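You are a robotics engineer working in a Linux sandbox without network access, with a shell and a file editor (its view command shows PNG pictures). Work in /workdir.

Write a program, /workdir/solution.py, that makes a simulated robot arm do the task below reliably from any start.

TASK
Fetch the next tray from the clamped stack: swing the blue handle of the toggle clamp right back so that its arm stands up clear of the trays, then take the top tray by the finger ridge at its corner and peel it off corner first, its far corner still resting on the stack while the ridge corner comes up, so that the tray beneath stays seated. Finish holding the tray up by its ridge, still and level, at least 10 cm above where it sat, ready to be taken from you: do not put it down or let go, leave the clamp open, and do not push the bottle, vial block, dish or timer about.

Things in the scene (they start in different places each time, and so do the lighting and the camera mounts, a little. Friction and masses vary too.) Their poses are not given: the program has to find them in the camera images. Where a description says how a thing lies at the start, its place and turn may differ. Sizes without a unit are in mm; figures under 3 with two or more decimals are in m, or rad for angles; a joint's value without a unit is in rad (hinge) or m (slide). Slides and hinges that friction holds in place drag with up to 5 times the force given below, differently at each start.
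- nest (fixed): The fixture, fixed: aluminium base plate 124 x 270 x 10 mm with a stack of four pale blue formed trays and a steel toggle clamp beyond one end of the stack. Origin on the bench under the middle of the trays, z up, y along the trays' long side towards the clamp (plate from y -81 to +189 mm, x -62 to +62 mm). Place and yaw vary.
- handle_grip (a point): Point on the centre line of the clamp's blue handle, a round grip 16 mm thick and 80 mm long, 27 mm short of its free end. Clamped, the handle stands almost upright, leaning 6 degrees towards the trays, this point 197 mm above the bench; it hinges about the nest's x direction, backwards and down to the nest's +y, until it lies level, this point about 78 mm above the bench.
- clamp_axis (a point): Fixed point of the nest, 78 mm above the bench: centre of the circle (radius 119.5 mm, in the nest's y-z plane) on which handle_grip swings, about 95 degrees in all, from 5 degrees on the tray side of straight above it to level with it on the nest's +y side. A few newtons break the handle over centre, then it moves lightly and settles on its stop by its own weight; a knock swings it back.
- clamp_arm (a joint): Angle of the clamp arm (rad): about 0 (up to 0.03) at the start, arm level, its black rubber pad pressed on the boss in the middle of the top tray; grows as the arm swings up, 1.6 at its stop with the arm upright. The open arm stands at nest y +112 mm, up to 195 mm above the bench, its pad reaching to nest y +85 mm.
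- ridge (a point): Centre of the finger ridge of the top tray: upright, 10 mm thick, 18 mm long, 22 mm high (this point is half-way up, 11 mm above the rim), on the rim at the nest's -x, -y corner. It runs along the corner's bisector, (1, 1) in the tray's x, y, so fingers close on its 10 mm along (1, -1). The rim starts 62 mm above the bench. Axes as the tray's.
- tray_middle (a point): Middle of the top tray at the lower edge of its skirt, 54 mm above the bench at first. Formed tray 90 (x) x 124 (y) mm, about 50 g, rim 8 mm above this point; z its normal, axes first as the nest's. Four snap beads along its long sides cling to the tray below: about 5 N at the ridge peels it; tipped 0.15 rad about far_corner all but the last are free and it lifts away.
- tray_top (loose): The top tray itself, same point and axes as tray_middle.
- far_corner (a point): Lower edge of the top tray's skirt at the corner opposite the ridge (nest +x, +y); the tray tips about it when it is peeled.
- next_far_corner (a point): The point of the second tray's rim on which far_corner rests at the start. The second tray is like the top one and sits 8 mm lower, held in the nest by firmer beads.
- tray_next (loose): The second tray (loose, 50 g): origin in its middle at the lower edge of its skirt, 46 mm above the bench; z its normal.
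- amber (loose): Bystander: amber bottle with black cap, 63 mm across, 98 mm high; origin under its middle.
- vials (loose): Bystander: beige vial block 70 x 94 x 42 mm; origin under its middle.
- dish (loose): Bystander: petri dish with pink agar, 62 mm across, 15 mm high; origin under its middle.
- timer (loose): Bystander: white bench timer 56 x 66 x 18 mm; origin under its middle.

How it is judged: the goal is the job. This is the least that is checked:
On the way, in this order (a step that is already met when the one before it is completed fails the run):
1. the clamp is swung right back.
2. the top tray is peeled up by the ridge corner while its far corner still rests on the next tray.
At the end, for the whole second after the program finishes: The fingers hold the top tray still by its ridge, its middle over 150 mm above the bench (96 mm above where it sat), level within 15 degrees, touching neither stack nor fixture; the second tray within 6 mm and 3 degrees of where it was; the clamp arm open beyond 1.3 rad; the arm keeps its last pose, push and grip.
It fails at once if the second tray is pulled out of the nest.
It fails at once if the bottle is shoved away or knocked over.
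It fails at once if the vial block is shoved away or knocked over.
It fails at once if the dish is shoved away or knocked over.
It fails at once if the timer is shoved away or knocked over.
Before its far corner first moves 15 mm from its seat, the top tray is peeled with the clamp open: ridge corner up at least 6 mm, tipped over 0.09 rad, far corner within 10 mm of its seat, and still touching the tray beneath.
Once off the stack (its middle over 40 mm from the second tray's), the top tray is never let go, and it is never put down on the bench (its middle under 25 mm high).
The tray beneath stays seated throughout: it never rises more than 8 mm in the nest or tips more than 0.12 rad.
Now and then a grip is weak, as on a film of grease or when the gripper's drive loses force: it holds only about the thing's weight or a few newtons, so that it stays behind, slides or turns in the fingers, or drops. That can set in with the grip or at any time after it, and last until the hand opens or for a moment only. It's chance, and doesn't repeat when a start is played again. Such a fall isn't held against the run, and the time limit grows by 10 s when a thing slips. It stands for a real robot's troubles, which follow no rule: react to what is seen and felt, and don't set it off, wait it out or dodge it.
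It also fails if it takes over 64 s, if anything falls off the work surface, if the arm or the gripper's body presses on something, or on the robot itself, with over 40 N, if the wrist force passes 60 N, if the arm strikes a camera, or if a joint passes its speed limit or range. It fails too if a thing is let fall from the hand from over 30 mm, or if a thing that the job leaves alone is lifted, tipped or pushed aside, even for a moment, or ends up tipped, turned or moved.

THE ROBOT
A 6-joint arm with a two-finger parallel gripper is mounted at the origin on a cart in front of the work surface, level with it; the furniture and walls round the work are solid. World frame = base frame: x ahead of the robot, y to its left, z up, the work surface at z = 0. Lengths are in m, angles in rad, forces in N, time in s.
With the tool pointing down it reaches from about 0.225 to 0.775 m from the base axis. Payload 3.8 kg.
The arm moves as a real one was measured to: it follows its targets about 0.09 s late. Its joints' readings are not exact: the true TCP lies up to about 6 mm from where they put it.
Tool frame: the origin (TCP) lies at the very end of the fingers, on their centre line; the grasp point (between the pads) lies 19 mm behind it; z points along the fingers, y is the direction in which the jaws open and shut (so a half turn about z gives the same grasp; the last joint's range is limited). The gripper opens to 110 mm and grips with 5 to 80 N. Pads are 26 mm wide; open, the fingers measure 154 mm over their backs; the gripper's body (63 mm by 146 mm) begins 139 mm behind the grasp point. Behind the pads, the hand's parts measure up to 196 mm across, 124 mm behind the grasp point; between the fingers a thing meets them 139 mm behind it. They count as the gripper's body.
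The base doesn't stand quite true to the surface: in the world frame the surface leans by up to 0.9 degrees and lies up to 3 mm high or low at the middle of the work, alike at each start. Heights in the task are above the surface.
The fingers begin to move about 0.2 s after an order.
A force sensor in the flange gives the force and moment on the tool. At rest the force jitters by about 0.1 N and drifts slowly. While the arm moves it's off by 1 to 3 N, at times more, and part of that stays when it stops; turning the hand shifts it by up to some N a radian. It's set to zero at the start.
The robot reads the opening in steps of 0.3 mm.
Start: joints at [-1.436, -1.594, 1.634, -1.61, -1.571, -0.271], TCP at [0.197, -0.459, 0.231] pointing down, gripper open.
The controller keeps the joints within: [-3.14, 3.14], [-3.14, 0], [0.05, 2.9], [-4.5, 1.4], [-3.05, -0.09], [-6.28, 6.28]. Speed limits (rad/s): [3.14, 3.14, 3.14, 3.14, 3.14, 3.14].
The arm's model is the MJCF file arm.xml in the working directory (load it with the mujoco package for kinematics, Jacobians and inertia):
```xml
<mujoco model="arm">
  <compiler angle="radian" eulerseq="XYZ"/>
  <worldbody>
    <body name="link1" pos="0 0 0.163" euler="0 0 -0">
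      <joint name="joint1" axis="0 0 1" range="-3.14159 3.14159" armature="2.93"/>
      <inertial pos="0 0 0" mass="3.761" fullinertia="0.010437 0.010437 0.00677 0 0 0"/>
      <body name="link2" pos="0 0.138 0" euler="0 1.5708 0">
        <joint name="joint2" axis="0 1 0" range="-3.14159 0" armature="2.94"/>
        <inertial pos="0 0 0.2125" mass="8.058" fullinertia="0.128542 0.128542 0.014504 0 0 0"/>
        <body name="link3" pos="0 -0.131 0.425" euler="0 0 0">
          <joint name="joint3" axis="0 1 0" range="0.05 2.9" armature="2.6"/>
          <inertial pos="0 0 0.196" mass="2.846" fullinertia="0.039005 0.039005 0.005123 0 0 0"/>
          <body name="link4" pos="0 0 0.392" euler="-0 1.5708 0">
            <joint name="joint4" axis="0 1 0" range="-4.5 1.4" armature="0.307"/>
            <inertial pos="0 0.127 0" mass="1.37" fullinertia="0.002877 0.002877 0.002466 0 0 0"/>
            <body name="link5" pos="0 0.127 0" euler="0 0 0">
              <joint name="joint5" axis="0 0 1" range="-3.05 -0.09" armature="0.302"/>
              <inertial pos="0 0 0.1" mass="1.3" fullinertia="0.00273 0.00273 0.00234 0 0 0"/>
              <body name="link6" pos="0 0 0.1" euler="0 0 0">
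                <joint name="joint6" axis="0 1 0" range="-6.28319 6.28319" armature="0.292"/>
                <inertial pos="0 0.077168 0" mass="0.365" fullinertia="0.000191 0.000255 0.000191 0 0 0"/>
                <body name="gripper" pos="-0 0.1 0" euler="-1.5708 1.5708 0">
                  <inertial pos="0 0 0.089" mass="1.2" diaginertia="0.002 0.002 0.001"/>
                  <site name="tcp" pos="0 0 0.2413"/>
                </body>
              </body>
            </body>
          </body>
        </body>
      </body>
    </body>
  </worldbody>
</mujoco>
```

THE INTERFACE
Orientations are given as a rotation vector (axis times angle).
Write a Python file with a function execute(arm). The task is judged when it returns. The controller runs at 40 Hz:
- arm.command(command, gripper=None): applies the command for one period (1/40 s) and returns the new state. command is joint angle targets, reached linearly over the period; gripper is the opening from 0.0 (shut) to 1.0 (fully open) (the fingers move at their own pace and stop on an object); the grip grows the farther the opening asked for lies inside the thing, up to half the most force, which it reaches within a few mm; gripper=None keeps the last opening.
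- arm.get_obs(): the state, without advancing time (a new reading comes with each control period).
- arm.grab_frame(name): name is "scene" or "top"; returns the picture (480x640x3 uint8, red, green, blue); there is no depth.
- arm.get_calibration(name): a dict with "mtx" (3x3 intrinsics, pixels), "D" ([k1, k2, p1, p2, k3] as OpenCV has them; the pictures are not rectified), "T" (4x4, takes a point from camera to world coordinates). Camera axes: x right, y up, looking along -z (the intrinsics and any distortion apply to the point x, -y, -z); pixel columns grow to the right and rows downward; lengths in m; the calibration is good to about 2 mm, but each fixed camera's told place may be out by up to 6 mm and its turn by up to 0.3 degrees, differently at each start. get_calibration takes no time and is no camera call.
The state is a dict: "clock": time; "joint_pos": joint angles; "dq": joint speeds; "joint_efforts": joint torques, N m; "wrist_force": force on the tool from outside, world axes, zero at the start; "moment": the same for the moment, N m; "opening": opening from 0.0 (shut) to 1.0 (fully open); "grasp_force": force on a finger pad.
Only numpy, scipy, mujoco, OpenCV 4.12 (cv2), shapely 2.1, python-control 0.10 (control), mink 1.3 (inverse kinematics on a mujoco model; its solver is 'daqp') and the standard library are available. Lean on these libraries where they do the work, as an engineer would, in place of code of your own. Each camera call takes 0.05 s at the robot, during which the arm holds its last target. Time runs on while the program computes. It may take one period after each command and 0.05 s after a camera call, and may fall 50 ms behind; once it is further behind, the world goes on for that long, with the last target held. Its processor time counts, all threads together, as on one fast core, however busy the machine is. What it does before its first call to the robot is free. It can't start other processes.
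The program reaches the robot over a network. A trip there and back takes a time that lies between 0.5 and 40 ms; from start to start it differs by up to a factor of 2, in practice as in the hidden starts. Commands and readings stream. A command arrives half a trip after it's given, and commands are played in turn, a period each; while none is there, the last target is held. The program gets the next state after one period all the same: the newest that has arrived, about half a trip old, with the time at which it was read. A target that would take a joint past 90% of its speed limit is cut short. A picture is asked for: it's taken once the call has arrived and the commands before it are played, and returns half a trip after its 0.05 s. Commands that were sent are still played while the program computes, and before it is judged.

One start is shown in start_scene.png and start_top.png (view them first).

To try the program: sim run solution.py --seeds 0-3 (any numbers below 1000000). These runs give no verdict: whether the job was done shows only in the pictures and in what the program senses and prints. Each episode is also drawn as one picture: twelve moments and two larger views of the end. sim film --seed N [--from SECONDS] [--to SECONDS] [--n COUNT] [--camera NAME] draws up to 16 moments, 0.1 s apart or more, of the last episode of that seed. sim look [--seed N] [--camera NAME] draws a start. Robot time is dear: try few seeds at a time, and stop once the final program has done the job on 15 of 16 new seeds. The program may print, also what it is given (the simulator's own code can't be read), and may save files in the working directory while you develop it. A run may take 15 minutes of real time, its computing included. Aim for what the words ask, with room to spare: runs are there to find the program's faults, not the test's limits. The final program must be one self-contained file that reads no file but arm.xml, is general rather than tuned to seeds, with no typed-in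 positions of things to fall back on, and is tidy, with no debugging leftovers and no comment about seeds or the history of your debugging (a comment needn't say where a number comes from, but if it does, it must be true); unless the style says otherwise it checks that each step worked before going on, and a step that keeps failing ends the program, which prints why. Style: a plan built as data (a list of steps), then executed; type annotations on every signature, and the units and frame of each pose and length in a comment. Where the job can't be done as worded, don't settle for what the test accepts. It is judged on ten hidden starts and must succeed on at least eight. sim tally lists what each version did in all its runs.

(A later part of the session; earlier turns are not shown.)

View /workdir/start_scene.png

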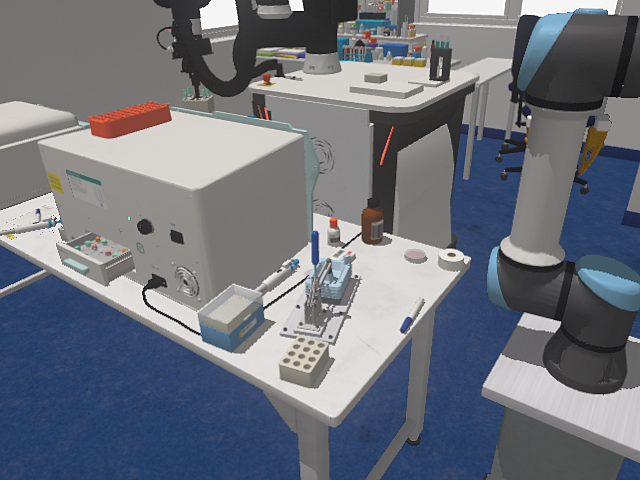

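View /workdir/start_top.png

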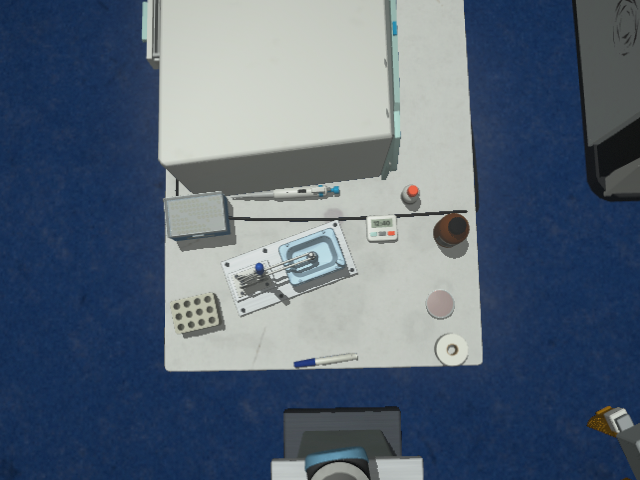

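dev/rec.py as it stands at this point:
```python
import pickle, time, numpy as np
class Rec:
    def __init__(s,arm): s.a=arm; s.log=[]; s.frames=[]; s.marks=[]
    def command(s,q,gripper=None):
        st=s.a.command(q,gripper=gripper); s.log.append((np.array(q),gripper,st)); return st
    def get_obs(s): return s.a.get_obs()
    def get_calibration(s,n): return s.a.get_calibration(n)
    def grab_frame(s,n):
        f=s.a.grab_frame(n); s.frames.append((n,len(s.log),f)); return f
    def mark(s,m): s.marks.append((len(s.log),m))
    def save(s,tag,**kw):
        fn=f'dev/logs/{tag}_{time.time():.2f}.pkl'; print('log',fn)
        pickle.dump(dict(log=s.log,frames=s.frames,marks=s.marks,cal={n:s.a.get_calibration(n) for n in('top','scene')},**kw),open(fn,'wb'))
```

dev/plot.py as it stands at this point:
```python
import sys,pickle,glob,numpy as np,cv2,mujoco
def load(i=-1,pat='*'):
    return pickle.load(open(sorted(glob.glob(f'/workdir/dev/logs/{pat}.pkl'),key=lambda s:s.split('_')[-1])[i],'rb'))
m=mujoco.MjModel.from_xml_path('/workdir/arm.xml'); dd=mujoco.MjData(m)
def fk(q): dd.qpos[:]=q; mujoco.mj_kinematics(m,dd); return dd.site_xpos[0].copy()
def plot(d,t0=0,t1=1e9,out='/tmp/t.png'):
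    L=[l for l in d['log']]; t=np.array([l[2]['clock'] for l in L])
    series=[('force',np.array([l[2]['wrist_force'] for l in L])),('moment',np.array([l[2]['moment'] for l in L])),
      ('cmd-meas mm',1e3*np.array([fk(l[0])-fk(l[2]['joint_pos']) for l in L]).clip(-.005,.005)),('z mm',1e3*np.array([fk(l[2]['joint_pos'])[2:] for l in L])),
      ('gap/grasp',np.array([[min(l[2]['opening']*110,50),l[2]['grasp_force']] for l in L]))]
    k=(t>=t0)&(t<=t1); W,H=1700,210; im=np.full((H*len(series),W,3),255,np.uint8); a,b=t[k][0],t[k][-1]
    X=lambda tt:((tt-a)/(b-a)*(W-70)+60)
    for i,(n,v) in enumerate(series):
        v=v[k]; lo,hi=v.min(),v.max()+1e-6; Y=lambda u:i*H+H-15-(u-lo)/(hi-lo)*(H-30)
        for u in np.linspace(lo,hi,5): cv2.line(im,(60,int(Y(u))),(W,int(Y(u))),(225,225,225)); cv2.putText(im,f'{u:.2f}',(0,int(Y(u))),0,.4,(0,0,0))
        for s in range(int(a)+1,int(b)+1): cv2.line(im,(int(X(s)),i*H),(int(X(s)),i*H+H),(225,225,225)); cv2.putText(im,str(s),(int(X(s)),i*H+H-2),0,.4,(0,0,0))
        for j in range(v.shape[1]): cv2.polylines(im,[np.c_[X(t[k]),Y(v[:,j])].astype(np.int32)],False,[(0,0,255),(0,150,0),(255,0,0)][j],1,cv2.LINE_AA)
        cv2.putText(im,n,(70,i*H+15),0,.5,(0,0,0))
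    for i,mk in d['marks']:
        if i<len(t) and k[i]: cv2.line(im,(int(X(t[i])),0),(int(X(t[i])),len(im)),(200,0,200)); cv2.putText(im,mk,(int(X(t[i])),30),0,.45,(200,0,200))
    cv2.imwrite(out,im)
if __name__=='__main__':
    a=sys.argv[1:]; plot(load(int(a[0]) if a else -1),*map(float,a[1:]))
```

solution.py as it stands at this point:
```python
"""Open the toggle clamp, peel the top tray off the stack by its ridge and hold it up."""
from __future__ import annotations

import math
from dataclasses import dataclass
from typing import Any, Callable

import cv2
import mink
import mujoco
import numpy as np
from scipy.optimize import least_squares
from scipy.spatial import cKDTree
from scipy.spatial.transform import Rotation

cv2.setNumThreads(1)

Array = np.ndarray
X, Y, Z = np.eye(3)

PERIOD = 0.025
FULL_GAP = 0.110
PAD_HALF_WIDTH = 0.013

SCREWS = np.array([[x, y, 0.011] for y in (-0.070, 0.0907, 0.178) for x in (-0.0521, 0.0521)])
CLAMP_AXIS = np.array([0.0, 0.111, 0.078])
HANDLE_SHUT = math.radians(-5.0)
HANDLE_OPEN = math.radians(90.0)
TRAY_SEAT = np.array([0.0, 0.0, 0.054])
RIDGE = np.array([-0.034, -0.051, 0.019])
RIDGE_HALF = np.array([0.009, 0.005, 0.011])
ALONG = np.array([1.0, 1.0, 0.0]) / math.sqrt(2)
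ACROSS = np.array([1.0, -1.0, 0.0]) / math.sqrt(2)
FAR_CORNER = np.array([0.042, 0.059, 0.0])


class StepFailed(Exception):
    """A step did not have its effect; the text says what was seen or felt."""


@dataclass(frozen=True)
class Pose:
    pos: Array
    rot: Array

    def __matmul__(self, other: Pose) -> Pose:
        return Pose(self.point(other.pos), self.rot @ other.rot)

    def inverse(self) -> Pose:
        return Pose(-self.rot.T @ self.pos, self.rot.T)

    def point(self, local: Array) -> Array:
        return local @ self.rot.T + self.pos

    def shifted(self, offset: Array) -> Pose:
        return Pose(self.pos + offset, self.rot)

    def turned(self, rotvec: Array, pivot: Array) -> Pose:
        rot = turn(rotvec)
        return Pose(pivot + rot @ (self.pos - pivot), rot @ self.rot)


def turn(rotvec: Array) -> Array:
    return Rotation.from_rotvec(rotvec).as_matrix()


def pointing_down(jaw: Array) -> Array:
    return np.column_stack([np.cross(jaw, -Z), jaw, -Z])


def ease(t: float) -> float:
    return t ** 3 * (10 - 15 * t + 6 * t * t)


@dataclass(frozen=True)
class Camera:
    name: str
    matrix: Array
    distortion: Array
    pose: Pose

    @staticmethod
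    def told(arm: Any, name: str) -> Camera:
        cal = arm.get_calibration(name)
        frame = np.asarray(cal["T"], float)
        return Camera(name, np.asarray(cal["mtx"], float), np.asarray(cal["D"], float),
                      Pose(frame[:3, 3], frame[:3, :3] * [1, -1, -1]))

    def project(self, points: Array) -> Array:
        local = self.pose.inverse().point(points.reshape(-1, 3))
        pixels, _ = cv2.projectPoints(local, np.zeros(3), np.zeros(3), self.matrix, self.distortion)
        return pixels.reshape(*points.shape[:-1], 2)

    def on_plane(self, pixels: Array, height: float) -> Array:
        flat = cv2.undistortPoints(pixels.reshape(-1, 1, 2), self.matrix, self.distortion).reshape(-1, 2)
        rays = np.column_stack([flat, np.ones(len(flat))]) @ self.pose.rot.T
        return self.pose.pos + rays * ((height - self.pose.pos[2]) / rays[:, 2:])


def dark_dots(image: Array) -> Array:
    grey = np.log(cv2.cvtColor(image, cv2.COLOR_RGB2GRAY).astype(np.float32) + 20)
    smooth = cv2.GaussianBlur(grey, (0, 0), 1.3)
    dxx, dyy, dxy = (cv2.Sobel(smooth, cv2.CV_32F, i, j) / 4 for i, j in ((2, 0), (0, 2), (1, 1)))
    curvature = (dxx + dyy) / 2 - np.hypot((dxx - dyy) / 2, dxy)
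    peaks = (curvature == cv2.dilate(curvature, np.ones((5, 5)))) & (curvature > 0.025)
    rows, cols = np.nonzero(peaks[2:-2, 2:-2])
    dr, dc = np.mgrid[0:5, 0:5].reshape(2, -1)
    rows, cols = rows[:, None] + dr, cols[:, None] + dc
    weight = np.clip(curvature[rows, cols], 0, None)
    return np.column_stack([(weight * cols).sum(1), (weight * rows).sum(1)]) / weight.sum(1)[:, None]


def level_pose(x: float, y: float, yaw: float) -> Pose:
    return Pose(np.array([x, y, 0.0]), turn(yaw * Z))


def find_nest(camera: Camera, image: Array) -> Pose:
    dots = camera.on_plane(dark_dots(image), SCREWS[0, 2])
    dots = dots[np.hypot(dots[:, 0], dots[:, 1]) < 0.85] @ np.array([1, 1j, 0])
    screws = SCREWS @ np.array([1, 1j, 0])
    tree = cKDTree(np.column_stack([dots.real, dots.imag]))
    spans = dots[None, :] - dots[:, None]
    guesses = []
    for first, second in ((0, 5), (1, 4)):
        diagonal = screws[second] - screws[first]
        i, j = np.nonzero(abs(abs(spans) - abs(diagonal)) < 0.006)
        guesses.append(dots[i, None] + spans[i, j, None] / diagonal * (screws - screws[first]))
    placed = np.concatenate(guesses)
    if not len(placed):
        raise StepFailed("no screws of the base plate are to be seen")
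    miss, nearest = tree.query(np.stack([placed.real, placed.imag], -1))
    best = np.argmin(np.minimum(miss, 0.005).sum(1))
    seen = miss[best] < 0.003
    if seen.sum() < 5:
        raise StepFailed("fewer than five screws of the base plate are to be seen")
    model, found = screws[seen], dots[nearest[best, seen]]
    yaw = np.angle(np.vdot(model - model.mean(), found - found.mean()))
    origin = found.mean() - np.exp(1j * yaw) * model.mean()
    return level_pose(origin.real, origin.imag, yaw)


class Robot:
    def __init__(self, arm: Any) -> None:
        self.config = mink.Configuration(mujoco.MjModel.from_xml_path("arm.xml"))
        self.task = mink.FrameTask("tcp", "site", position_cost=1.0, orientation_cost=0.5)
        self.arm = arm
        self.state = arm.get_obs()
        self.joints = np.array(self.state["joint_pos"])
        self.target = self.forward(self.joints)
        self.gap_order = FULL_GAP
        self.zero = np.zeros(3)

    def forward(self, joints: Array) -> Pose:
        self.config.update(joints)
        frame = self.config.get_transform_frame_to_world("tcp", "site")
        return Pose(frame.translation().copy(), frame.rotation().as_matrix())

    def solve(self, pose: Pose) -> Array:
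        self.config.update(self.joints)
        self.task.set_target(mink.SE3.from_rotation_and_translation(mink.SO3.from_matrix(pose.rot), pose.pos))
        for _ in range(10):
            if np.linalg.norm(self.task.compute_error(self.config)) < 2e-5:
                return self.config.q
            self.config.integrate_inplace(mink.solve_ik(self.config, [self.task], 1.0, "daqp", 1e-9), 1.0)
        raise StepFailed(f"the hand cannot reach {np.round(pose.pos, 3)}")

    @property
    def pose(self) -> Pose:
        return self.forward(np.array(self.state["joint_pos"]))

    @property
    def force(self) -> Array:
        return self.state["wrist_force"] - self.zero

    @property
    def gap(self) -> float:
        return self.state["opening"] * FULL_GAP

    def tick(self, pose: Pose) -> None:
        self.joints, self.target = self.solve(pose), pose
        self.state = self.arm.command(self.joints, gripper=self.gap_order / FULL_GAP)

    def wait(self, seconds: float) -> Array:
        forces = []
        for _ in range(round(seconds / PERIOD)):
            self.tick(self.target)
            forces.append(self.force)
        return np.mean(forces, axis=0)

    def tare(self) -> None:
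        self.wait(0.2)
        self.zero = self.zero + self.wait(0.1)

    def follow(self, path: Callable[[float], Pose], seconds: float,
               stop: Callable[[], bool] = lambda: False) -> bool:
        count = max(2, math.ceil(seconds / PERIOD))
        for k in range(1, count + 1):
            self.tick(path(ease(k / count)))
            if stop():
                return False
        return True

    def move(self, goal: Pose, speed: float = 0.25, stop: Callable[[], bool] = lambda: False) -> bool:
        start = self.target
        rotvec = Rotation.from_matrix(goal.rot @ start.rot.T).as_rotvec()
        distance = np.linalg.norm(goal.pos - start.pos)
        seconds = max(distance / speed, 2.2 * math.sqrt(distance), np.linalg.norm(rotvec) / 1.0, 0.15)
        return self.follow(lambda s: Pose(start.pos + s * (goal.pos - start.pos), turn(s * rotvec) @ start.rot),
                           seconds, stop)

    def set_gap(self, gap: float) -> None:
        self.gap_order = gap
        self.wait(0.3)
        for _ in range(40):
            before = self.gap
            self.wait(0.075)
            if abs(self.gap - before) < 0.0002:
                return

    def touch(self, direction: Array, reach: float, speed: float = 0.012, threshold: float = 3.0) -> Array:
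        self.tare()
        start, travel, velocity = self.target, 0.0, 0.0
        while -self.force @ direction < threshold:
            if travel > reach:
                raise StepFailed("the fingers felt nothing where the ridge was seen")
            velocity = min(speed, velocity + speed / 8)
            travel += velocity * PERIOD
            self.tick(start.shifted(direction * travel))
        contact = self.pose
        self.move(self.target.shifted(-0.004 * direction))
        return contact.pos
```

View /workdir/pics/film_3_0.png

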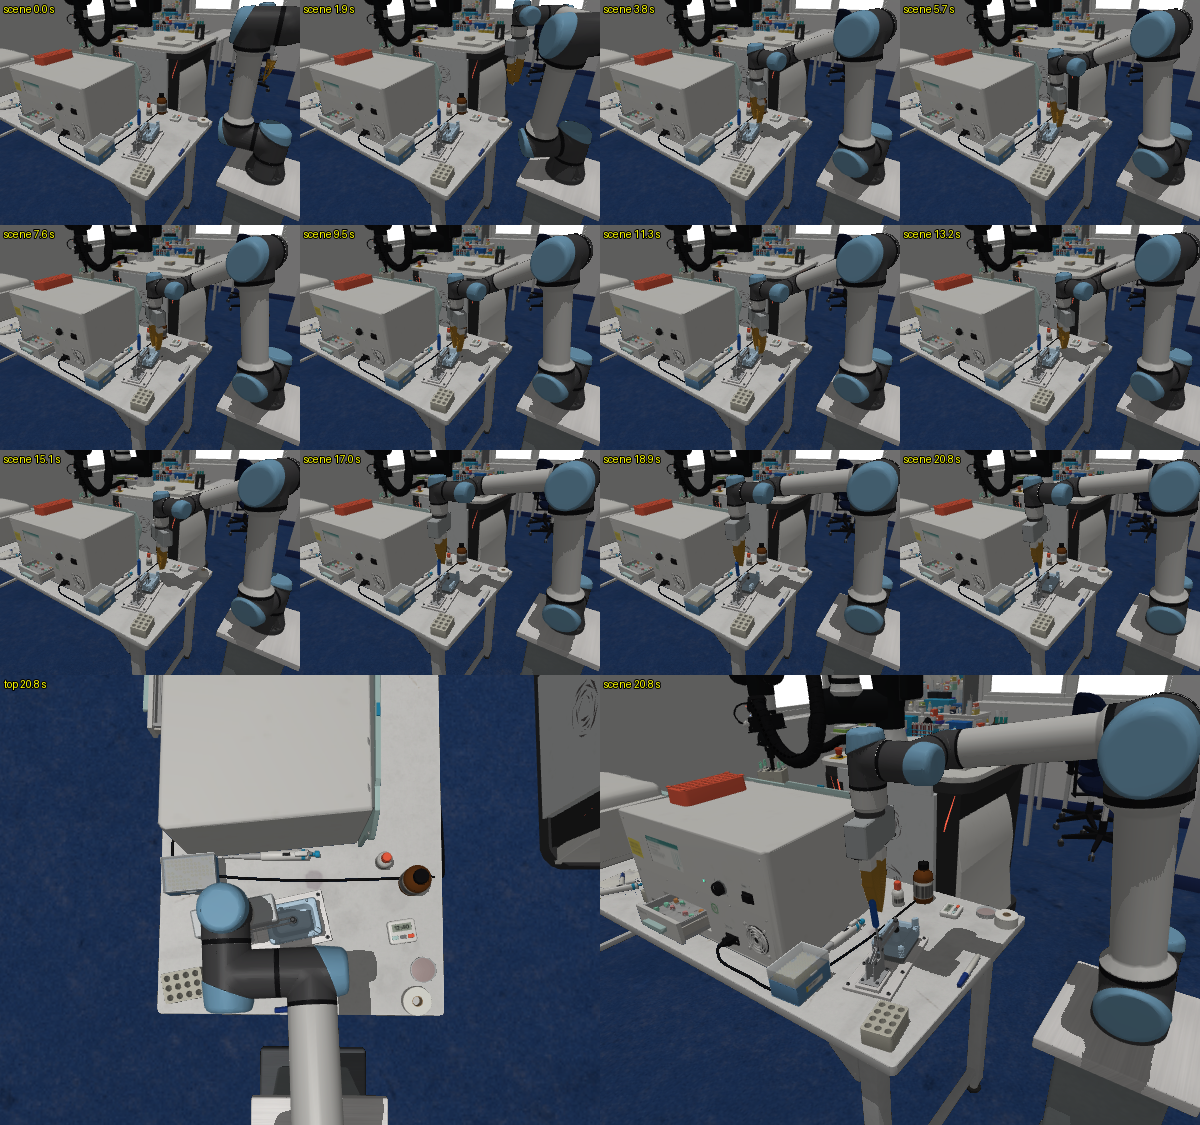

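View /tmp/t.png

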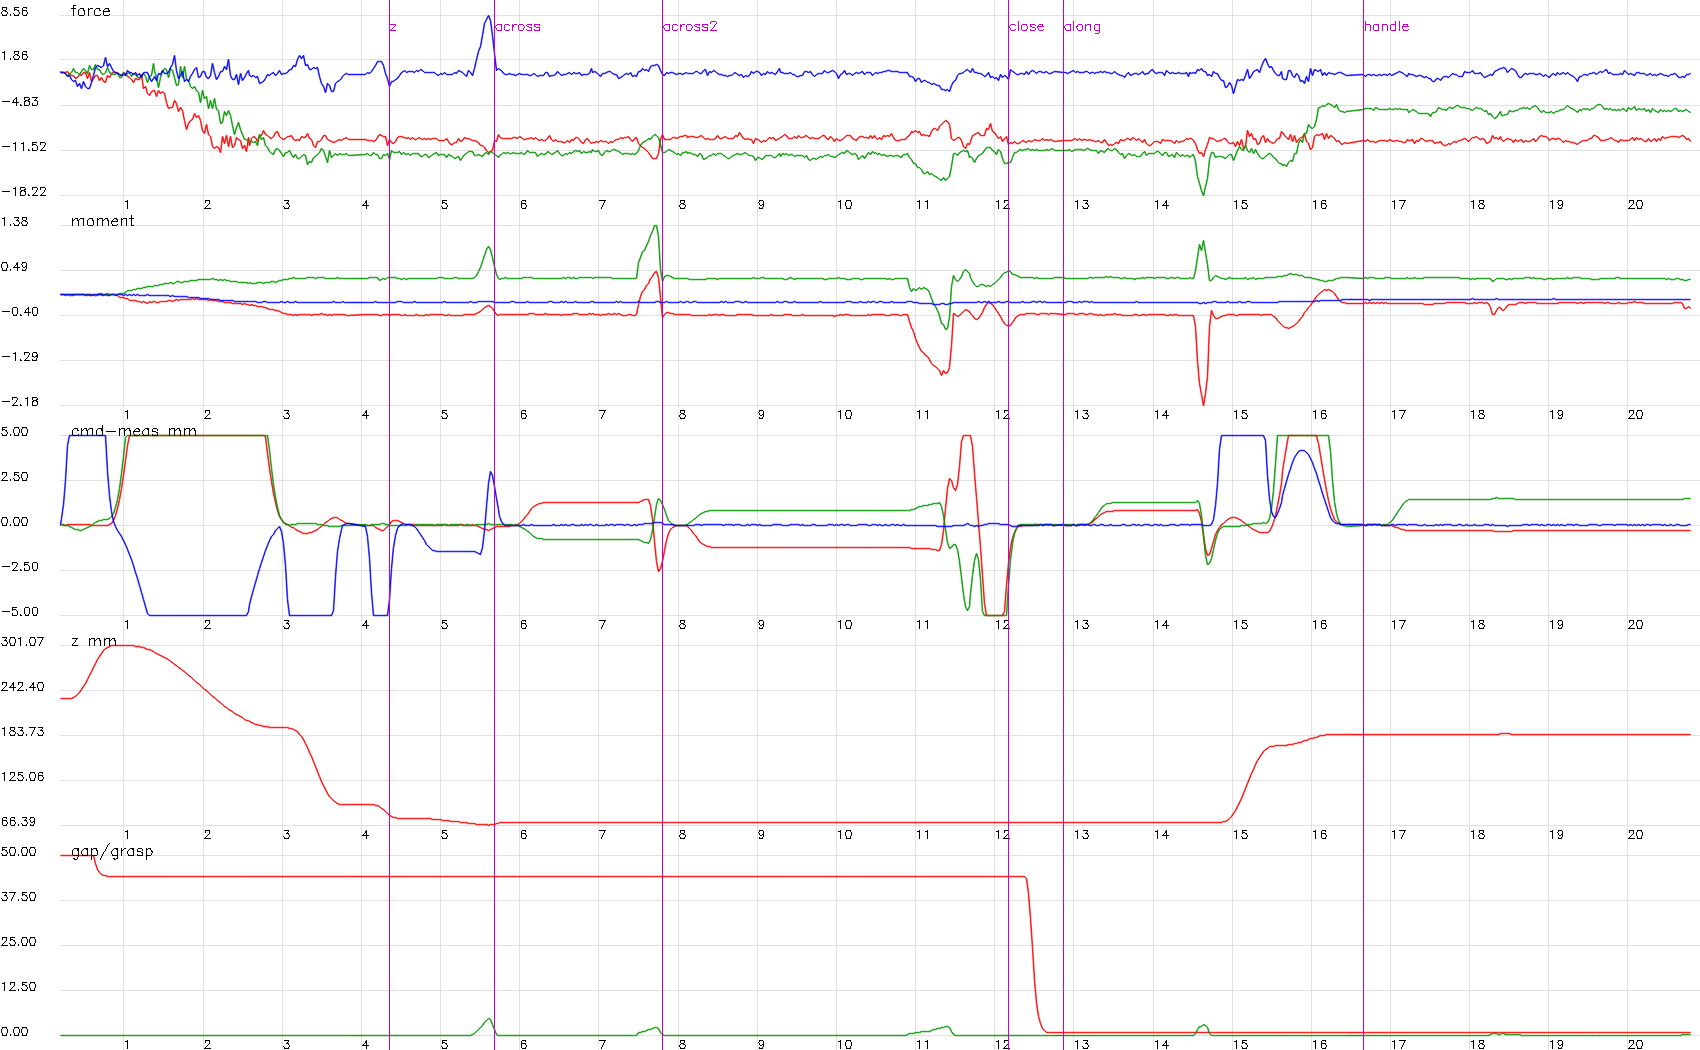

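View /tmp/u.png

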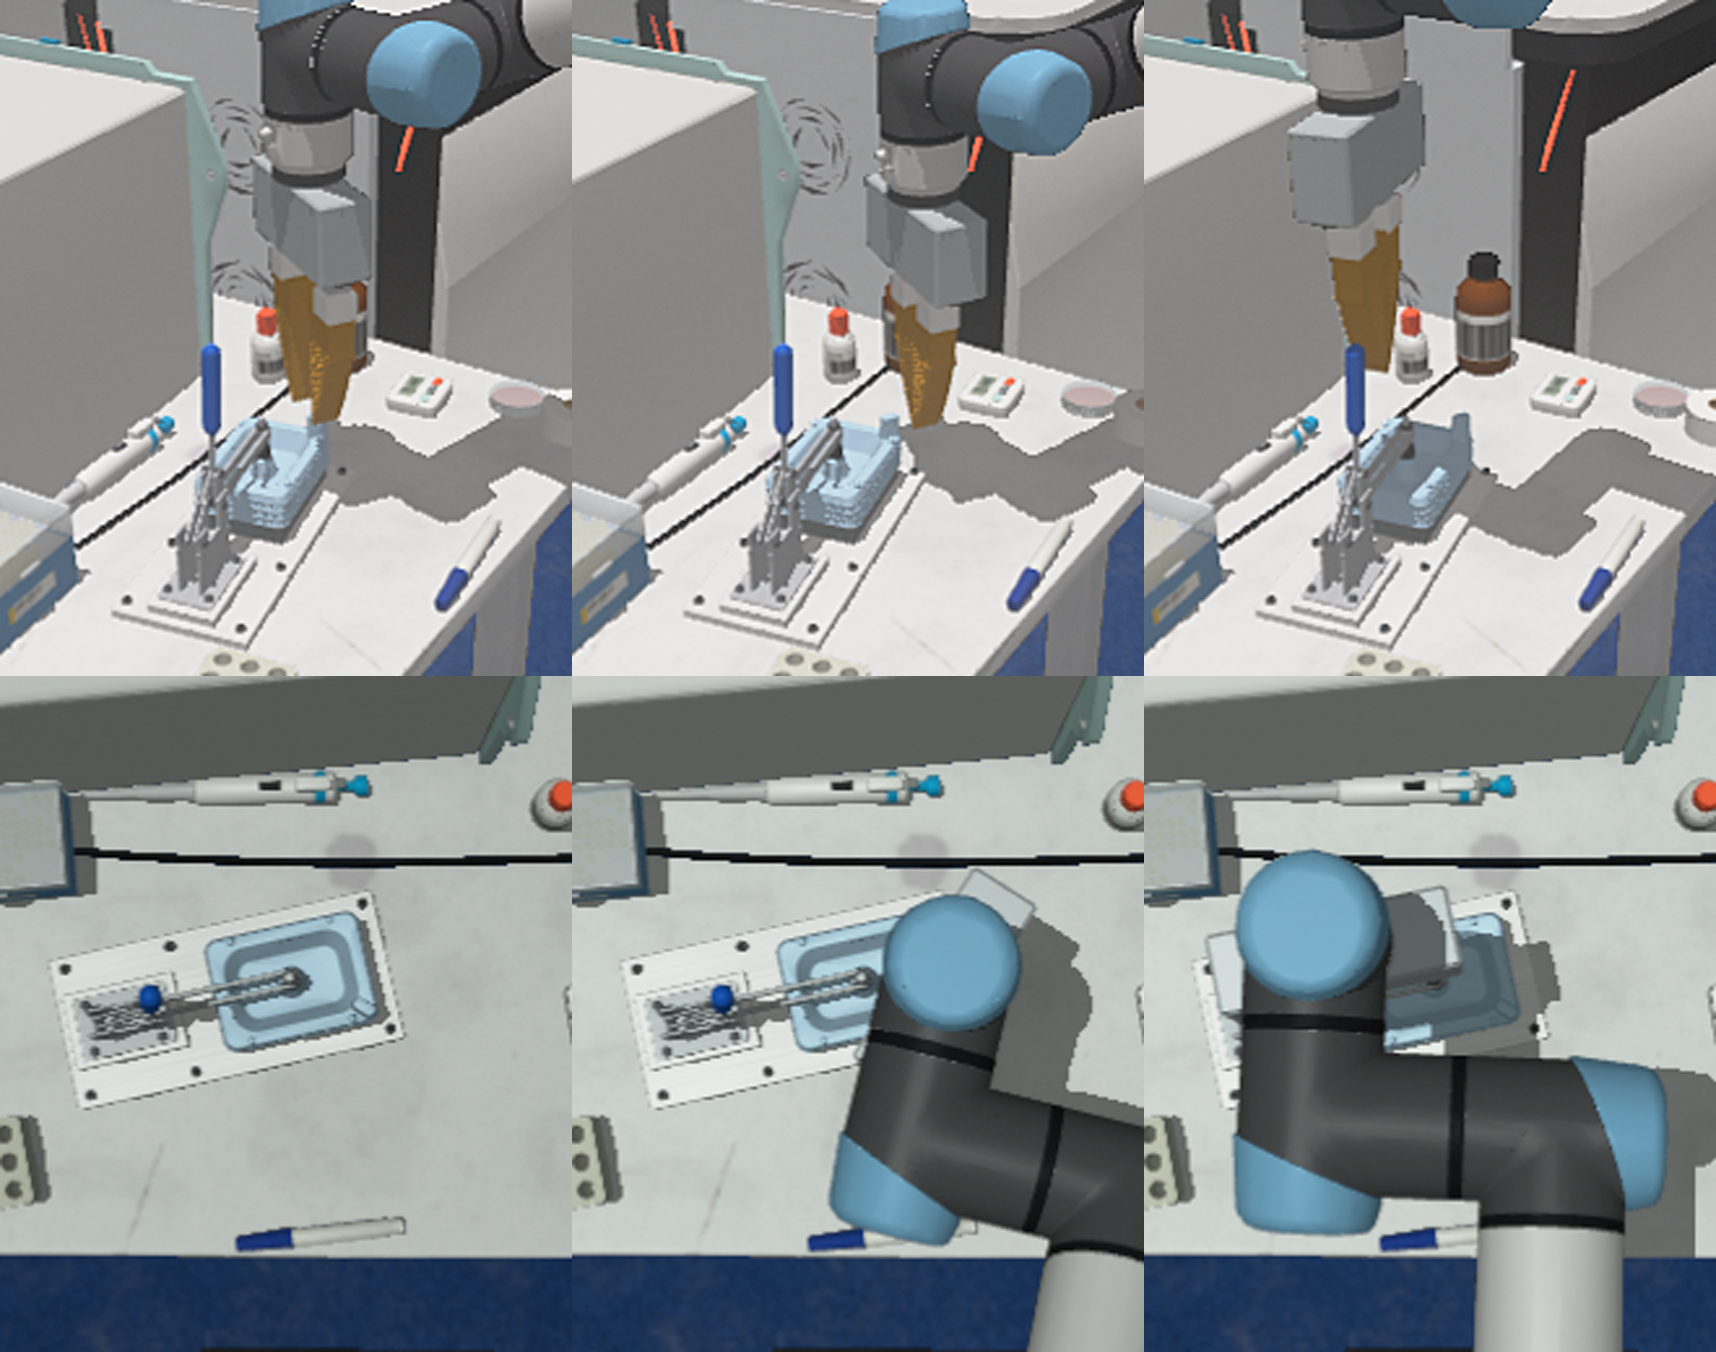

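```bash
cd /workdir && python - <<'E'
import sys; sys.path.insert(0,'dev')
from plot import *
np.set_printoptions(precision=2,suppress=True,linewidth=150)
d=load()
o=np.array([0.56271062, 0.06373907, 0.]); R=np.array([[ 0.97584534, -0.21846252,0],[ 0.21846252,  0.97584534,0],[0,0,1]])
A=np.array([[1,1,0],[1,-1,0],[0,0,2**.5]])/2**.5
for a,b in ((5.25,5.7),(7.35,7.8),(10.8,11.1),(14.4,14.7),(18.15,18.5)):
    print()
    for q,g,s in d['log']:
        if a<s['clock']<b: 
            p=(fk(s['joint_pos'])-o)@R
            print(round(s['clock'],3),A@(p-[-.034,-.051,0])*1e3 if a<18 else p*1e3,s['wrist_force'],s['moment'],round(s['grasp_force'],3))
E
```

```text

5.275 [ 0.   -0.   69.71] [-10.11 -12.6    0.06] [-0.4   0.33 -0.15] 0.0
5.3 [ 0.   -0.   69.42] [ -9.61 -12.13  -0.28] [-0.39  0.32 -0.14] 0.0
5.325 [ 0.    0.01 69.12] [ -9.84 -12.05  -0.62] [-0.39  0.33 -0.14] 0.0
5.35 [-0.    0.01 68.82] [ -9.84 -11.78   0.36] [-0.39  0.33 -0.15] 0.0
5.375 [ 0.    0.   68.52] [-10.03 -11.76   0.07] [-0.39  0.32 -0.14] 0.0
5.4 [ 0.   -0.01 68.22] [-10.15 -11.76  -0.37] [-0.39  0.32 -0.15] 0.06
5.425 [ 0.01  0.01 67.92] [-10.11 -12.28   0.65] [-0.4   0.34 -0.15] 0.403
5.45 [ 0.01  0.03 67.65] [-10.22 -12.32   2.  ] [-0.38  0.38 -0.15] 0.923
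5.475 [ 0.03  0.08 67.41] [-10.43 -12.18   3.08] [-0.35  0.45 -0.14] 1.496
5.5 [ 0.05  0.12 67.17] [-10.83 -12.31   3.87] [-0.33  0.55 -0.14] 2.105
5.525 [ 0.06  0.17 66.94] [-10.86 -12.47   5.58] [-0.3   0.66 -0.13] 2.756
5.55 [ 0.08  0.21 66.72] [-11.15 -12.     7.28] [-0.26  0.79 -0.13] 3.448
5.575 [ 0.1   0.25 66.51] [-11.54 -11.91   7.93] [-0.22  0.9  -0.12] 4.16
5.6 [ 0.1   0.27 66.39] [-11.97 -12.14   8.56] [-0.21  0.96 -0.13] 4.592
5.625 [ 0.09  0.22 66.45] [-11.76 -11.7    7.68] [-0.23  0.89 -0.13] 4.256
5.65 [ 0.07  0.18 66.81] [-11.55 -11.95   5.57] [-0.27  0.74 -0.13] 3.031
5.675 [ 0.05  0.12 67.39] [-10.11 -12.22   2.77] [-0.33  0.56 -0.14] 1.448

7.375 [ 0.   14.58 69.55] [ -9.58 -12.06  -0.35] [-0.4   0.33 -0.15] 0.0
7.4 [ 0.   14.89 69.56] [ -9.96 -12.19   0.  ] [-0.4   0.32 -0.15] 0.0
7.425 [-0.   15.19 69.55] [-10.23 -12.02  -0.62] [-0.4   0.33 -0.15] 0.0
7.45 [-0.   15.49 69.55] [ -9.78 -12.23  -0.48] [-0.41  0.32 -0.14] 0.0
7.475 [-0.   15.79 69.55] [ -9.69 -12.11  -0.6 ] [-0.4   0.32 -0.15] 0.0
7.5 [-0.   16.07 69.54] [-10.54 -11.66   0.13] [-0.2   0.63 -0.14] 0.647
7.525 [ 0.01 16.29 69.52] [-10.83 -10.8    0.16] [-0.04  0.74 -0.14] 0.799
7.55 [ 0.03 16.51 69.5 ] [-11.19 -10.41   0.56] [ 0.06  0.85 -0.14] 0.997
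7.575 [ 0.05 16.76 69.48] [-11.24 -10.21   0.36] [ 0.11  0.87 -0.15] 1.088
7.6 [ 0.07 17.03 69.48] [-11.57 -10.16   0.5 ] [ 0.18  0.97 -0.15] 1.259
7.625 [ 0.08 17.29 69.47] [-11.97  -9.87   0.15] [ 0.23  1.05 -0.15] 1.398
7.65 [ 0.09 17.55 69.46] [-12.31  -9.94   0.92] [ 0.31  1.17 -0.14] 1.638
7.675 [ 0.1  17.8  69.44] [-12.79  -9.46   0.98] [ 0.37  1.26 -0.14] 1.767
7.7 [ 0.11 18.04 69.42] [-12.81  -9.26   1.11] [ 0.45  1.38 -0.15] 2.041
7.725 [ 0.11 18.2  69.41] [-12.83  -9.37   1.14] [ 0.46  1.38 -0.14] 2.128
7.75 [ 0.14 18.15 69.41] [-11.98  -9.66   0.98] [ 0.34  1.15 -0.14] 1.769
7.775 [ 0.15 17.85 69.43] [ -9.94 -10.64   0.26] [-0.05  0.5  -0.15] 0.627

10.825 [  0.   -15.43  69.55] [ -9.9  -12.68   0.06] [-0.4   0.32 -0.15] 0.0
10.85 [ -0.   -15.73  69.55] [ -9.98 -12.23  -0.06] [-0.39  0.32 -0.15] 0.0
10.875 [ -0.   -16.03  69.55] [ -9.98 -12.16   0.07] [-0.39  0.33 -0.15] 0.0
10.9 [ -0.   -16.34  69.55] [ -9.51 -12.11   0.01] [-0.4   0.32 -0.14] 0.004
10.925 [ -0.   -16.62  69.55] [ -9.3  -12.63  -0.61] [-0.52  0.15 -0.14] 0.351
10.95 [ -0.01 -16.86  69.58] [ -8.72 -12.99  -0.65] [-0.66  0.06 -0.14] 0.549
10.975 [ -0.04 -17.12  69.58] [ -8.96 -13.48  -0.69] [-0.73  0.12 -0.15] 0.536
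11.0 [ -0.07 -17.4   69.58] [ -8.62 -13.53  -1.3 ] [-0.86  0.08 -0.15] 0.685
11.025 [ -0.11 -17.68  69.58] [ -8.99 -14.07  -0.82] [-0.96  0.11 -0.16] 0.74
11.05 [ -0.15 -17.97  69.58] [ -8.78 -14.14  -0.95] [-1.04  0.15 -0.17] 0.754
11.075 [ -0.19 -18.25  69.58] [ -9.36 -14.36  -1.46] [-1.12  0.11 -0.17] 0.889

14.417 [-24.22  -5.6   69.55] [ -9.83 -12.3   -0.02] [-0.41  0.33 -0.16] 0.0
14.442 [-23.92  -5.6   69.55] [ -9.9  -12.42  -0.55] [-0.41  0.33 -0.15] 0.0
14.467 [-23.62  -5.6   69.55] [ -9.85 -12.61   0.02] [-0.41  0.33 -0.15] 0.0
14.492 [-23.31  -5.6   69.55] [ -9.88 -12.34  -0.13] [-0.41  0.33 -0.15] 0.0
14.517 [-23.01  -5.6   69.55] [-10.1  -12.25   0.03] [-0.41  0.33 -0.15] 0.0
14.542 [-22.72  -5.6   69.55] [-10.62 -13.17  -0.16] [-0.64  0.48 -0.15] 0.547
14.567 [-22.56  -5.58  69.54] [-11.4  -15.49   0.46] [-1.31  0.74 -0.16] 1.531
14.592 [-22.44  -5.53  69.55] [-12.11 -16.48   0.26] [-1.76  0.99 -0.16] 2.321
14.617 [-22.31  -5.47  69.55] [-11.83 -17.59   0.53] [-1.98  0.87 -0.17] 2.492
14.642 [-22.12  -5.41  69.57] [-12.45 -18.22   0.09] [-2.18  1.08 -0.16] 2.904
14.667 [-21.98  -5.38  69.57] [-11.49 -17.     0.2 ] [-1.95  0.84 -0.17] 2.599
14.692 [-22.05  -5.32  69.58] [-10.66 -15.75  -0.39] [-1.61  0.6  -0.16] 1.952

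18.158 [  0.    67.19 185.01] [-9.88 -5.49 -0.41] [-0.15  0.32 -0.09] 0.0
18.183 [ -0.    67.48 184.99] [-9.99 -5.78 -0.72] [-0.16  0.32 -0.09] 0.0
18.208 [ -0.    67.79 185.  ] [-10.6   -5.65  -0.66] [-0.16  0.33 -0.09] 0.0
18.233 [  0.    68.08 185.  ] [-10.39  -6.22  -0.43] [-0.17  0.33 -0.1 ] 0.0
18.258 [  0.    68.39 185.  ] [-10.2   -6.09  -0.3 ] [-0.26  0.32 -0.09] 0.16
18.283 [ -0.01  68.65 185.  ] [-9.41 -6.52 -0.46] [-0.4   0.27 -0.09] 0.365
18.308 [  0.    68.91 185.01] [-9.83 -6.84  0.17] [-0.38  0.29 -0.09] 0.375
18.333 [  0.01  69.21 185.01] [-9.66 -6.7   0.23] [-0.3   0.32 -0.08] 0.281
18.358 [  0.02  69.52 185.03] [-10.02  -6.23   0.49] [-0.25  0.33 -0.08] 0.201
18.383 [  0.02  69.84 185.04] [-9.54 -5.81  0.61] [-0.26  0.32 -0.09] 0.246
18.408 [  0.02  70.13 185.04] [-9.98 -6.39  0.63] [-0.3   0.32 -0.09] 0.334
18.433 [  0.03  70.43 185.05] [-10.26  -6.4    0.81] [-0.31  0.32 -0.09] 0.334
18.458 [  0.04  70.72 185.05] [-9.94 -6.25  0.53] [-0.27  0.31 -0.09] 0.229
18.483 [  0.03  71.03 185.06] [-9.81 -6.18  0.01] [-0.22  0.3  -0.1 ] 0.127
```

```bash
cd /workdir && python - <<'E'
s=open('solution.py').read()
s=s.replace("speed: float = 0.012, threshold: float = 3.0","speed: float = 0.015").replace("""        self.tare()
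        start, travel""","""        start, travel""").replace("while -self.force @ direction < threshold:","while self.state['grasp_force'] < 0.25:")
open('solution.py','w').write(s)
E
cat > dev/e2.py <<'E'
import sys; sys.path[:0]=['/workdir','/workdir/dev']
from solution import *
from rec import Rec
def execute(a):
    arm=Rec(a)
    try: go(arm)
    finally: arm.save('e2')
def go(arm):
    r=Robot(arm)
    def snap(): arm.grab_frame('scene'); arm.grab_frame('top')
    nest=find_nest(Camera.told(arm,'top'),arm.grab_frame('top')); arm.grab_frame('scene')
    ridge=TRAY_SEAT+RIDGE
    def at(p,jaw): return nest@Pose(np.array(p),pointing_down(jaw))
    jaw=-ACROSS
    r.gap_order=0.044
    r.move(r.target.shifted(0.05*Z))
    r.move(at(ridge+0.12*Z,jaw),0.3)
    r.move(at(ridge+0.006*Z,jaw))
    arm.mark('z'); p=nest.inverse().point(r.touch(-Z,0.03)); dz=p[2]-0.062
    arm.mark('across'); p=nest.inverse().point(r.touch(nest.rot@ACROSS,0.035)); dc=(p-ridge)@ACROSS-(r.gap/2-0.0057)
    nest=nest.shifted(nest.rot@(dz*Z+dc*ACROSS))
    r.move(at(ridge-0.005*Z,jaw)); r.move(at(ridge-0.005*Z-ALONG*0.037,jaw))
    arm.mark('close'); r.set_gap(0.003)
    arm.mark('along'); p=nest.inverse().point(r.touch(nest.rot@ALONG,0.035)); da=(p-ridge)@ALONG+0.022
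    nest=nest.shifted(nest.rot@(da*ALONG)); print('offsets',dz,dc,da)
    r.move(r.target.shifted(0.04*Z)); r.move(at(ridge+0.02*Z,jaw))
    p=nest.inverse().point(r.touch(-Z,0.03)); print('ridge top',p)
    r.move(r.target.shifted(0.06*Z))
    def arc(th): return at(CLAMP_AXIS+0.118*np.array([0,math.sin(th),math.cos(th)]),Y)
    a0,a1=math.radians(-28),math.radians(80)
    r.move(arc(a0)); r.tare()
    arm.mark('swing'); r.follow(lambda s:arc(a0+s*(a1-a0)),4.0,lambda:r.state['grasp_force']>4); snap()
    arm.mark('stop'); p=nest.inverse().point(r.touch(-Z,0.03)); print('stop',p); snap()
    r.move(at([0,0.229,0.26],Y)); r.gap_order=0.03
    r.move(at(ridge+0.19*Z,jaw)); snap()
    r.move(at(ridge+0.02*Z,jaw)); r.move(at(ridge-0.009*Z,jaw),0.05); r.tare()
    arm.mark('grip')
    for g in np.linspace(0.03,0.0,24): r.gap_order=g; r.tick(r.target)
    r.set_gap(0.0); print('gap',r.gap,r.state['grasp_force'],r.force); snap()
    piv=nest.point(TRAY_SEAT+FAR_CORNER); d=(FAR_CORNER-RIDGE)*[1,1,0]; ax=nest.rot@np.cross(Z,d/np.linalg.norm(d))
    g=r.target
    arm.mark('peel'); r.follow(lambda s:g.turned(ax*0.2*s,piv),3.0); r.wait(.2); snap()
    arm.mark('lift'); r.move(r.target.shifted(0.04*Z),0.02); r.wait(.2); snap()
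    arm.mark('level'); r.move(g.shifted(0.12*Z),0.06); r.wait(.5); snap()
    print('gap',r.gap,r.state['grasp_force'],r.force); arm.marks.append((10**9,nest.pos,nest.rot)[:1]+((nest.pos,nest.rot),))
E
sim run dev/e2.py --seeds 1 && python dev/plot.py
```

View /tmp/t.png

```text
seed 1: stopped at 8.83 s: the program stopped with an error, or used up its computing time (8.83 s)
  peaks (forces smoothed over 0.04 s; joint_speed as a share of its limit): {'wrist_N': 9.82, 'joint_speed': 0.3}
  printed:
    Traceback (most recent call last):
      File "/workdir/dev/e2.py", line 6, in execute
        try: go(arm)
             ~~^^^^^
      File "/workdir/dev/e2.py", line 24, in go
        arm.mark('along'); p=nest.inverse().point(r.touch(nest.rot@ALONG,0.035)); da=(p-ridge)@ALONG+0.022
                                                  ~~~~~~~^^^^^^^^^^^^^^^^^^^^^^
      File "/workdir/solution.py", line 224, in touch
        raise StepFailed("the fingers felt nothing where the ridge was seen")
    solution.StepFailed: the fingers felt nothing where the ridge was seen
    log dev/logs/e2_1799217814.37.pkl
seed 1 drawn, picture: /workdir/pics/film_4_1.png
1 run
```

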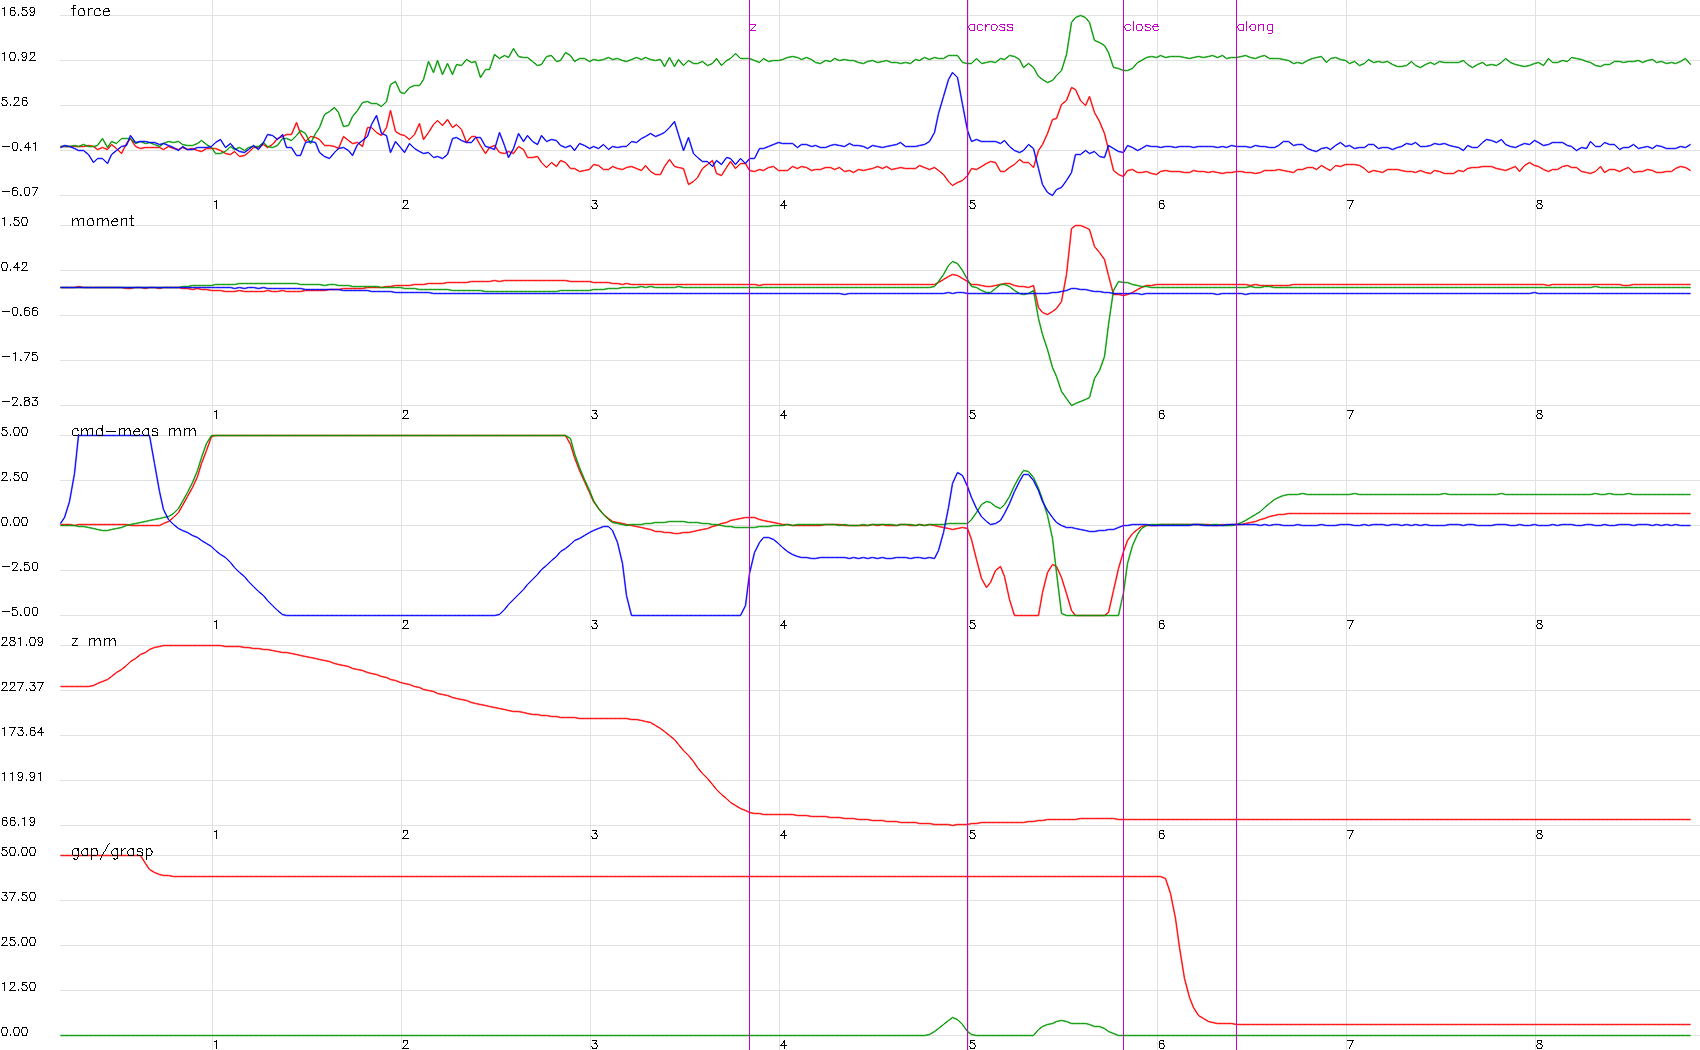

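```bash
cd /workdir && python - <<'E'
s=open('solution.py').read()
s=s.replace("""        self.move(self.target.shifted(-0.004 * direction))
""","""        self.move(contact.shifted(-0.003 * direction))
        self.wait(0.2)
""")
open('solution.py','w').write(s)
E
sim run dev/e2.py --seeds 1 && python dev/plot.py
```

View /tmp/t.png

```text
seed 1: ran (33.37 s)
  peaks (forces smoothed over 0.04 s; joint_speed as a share of its limit): {'wrist_N': 8.97, 'joint_speed': 0.7}
  printed:
    offsets 0.005158321959698731 0.009361243361276368 -0.004695280874552652
    ridge top [-0.03399627 -0.05100462  0.08414385]
    stop [1.03110919e-05 2.27195763e-01 8.77726685e-02]
    gap 0.007583529411764707 40.0002237141598 [-0.76059046 -0.02719509  0.27096583]
    gap 0.007583529411764707 40.00008074508514 [-0.60290776  0.19790222 -1.02288561]
    log dev/logs/e2_1799217864.83.pkl
seed 1 drawn, picture: /workdir/pics/film_5_1.png
1 run
```

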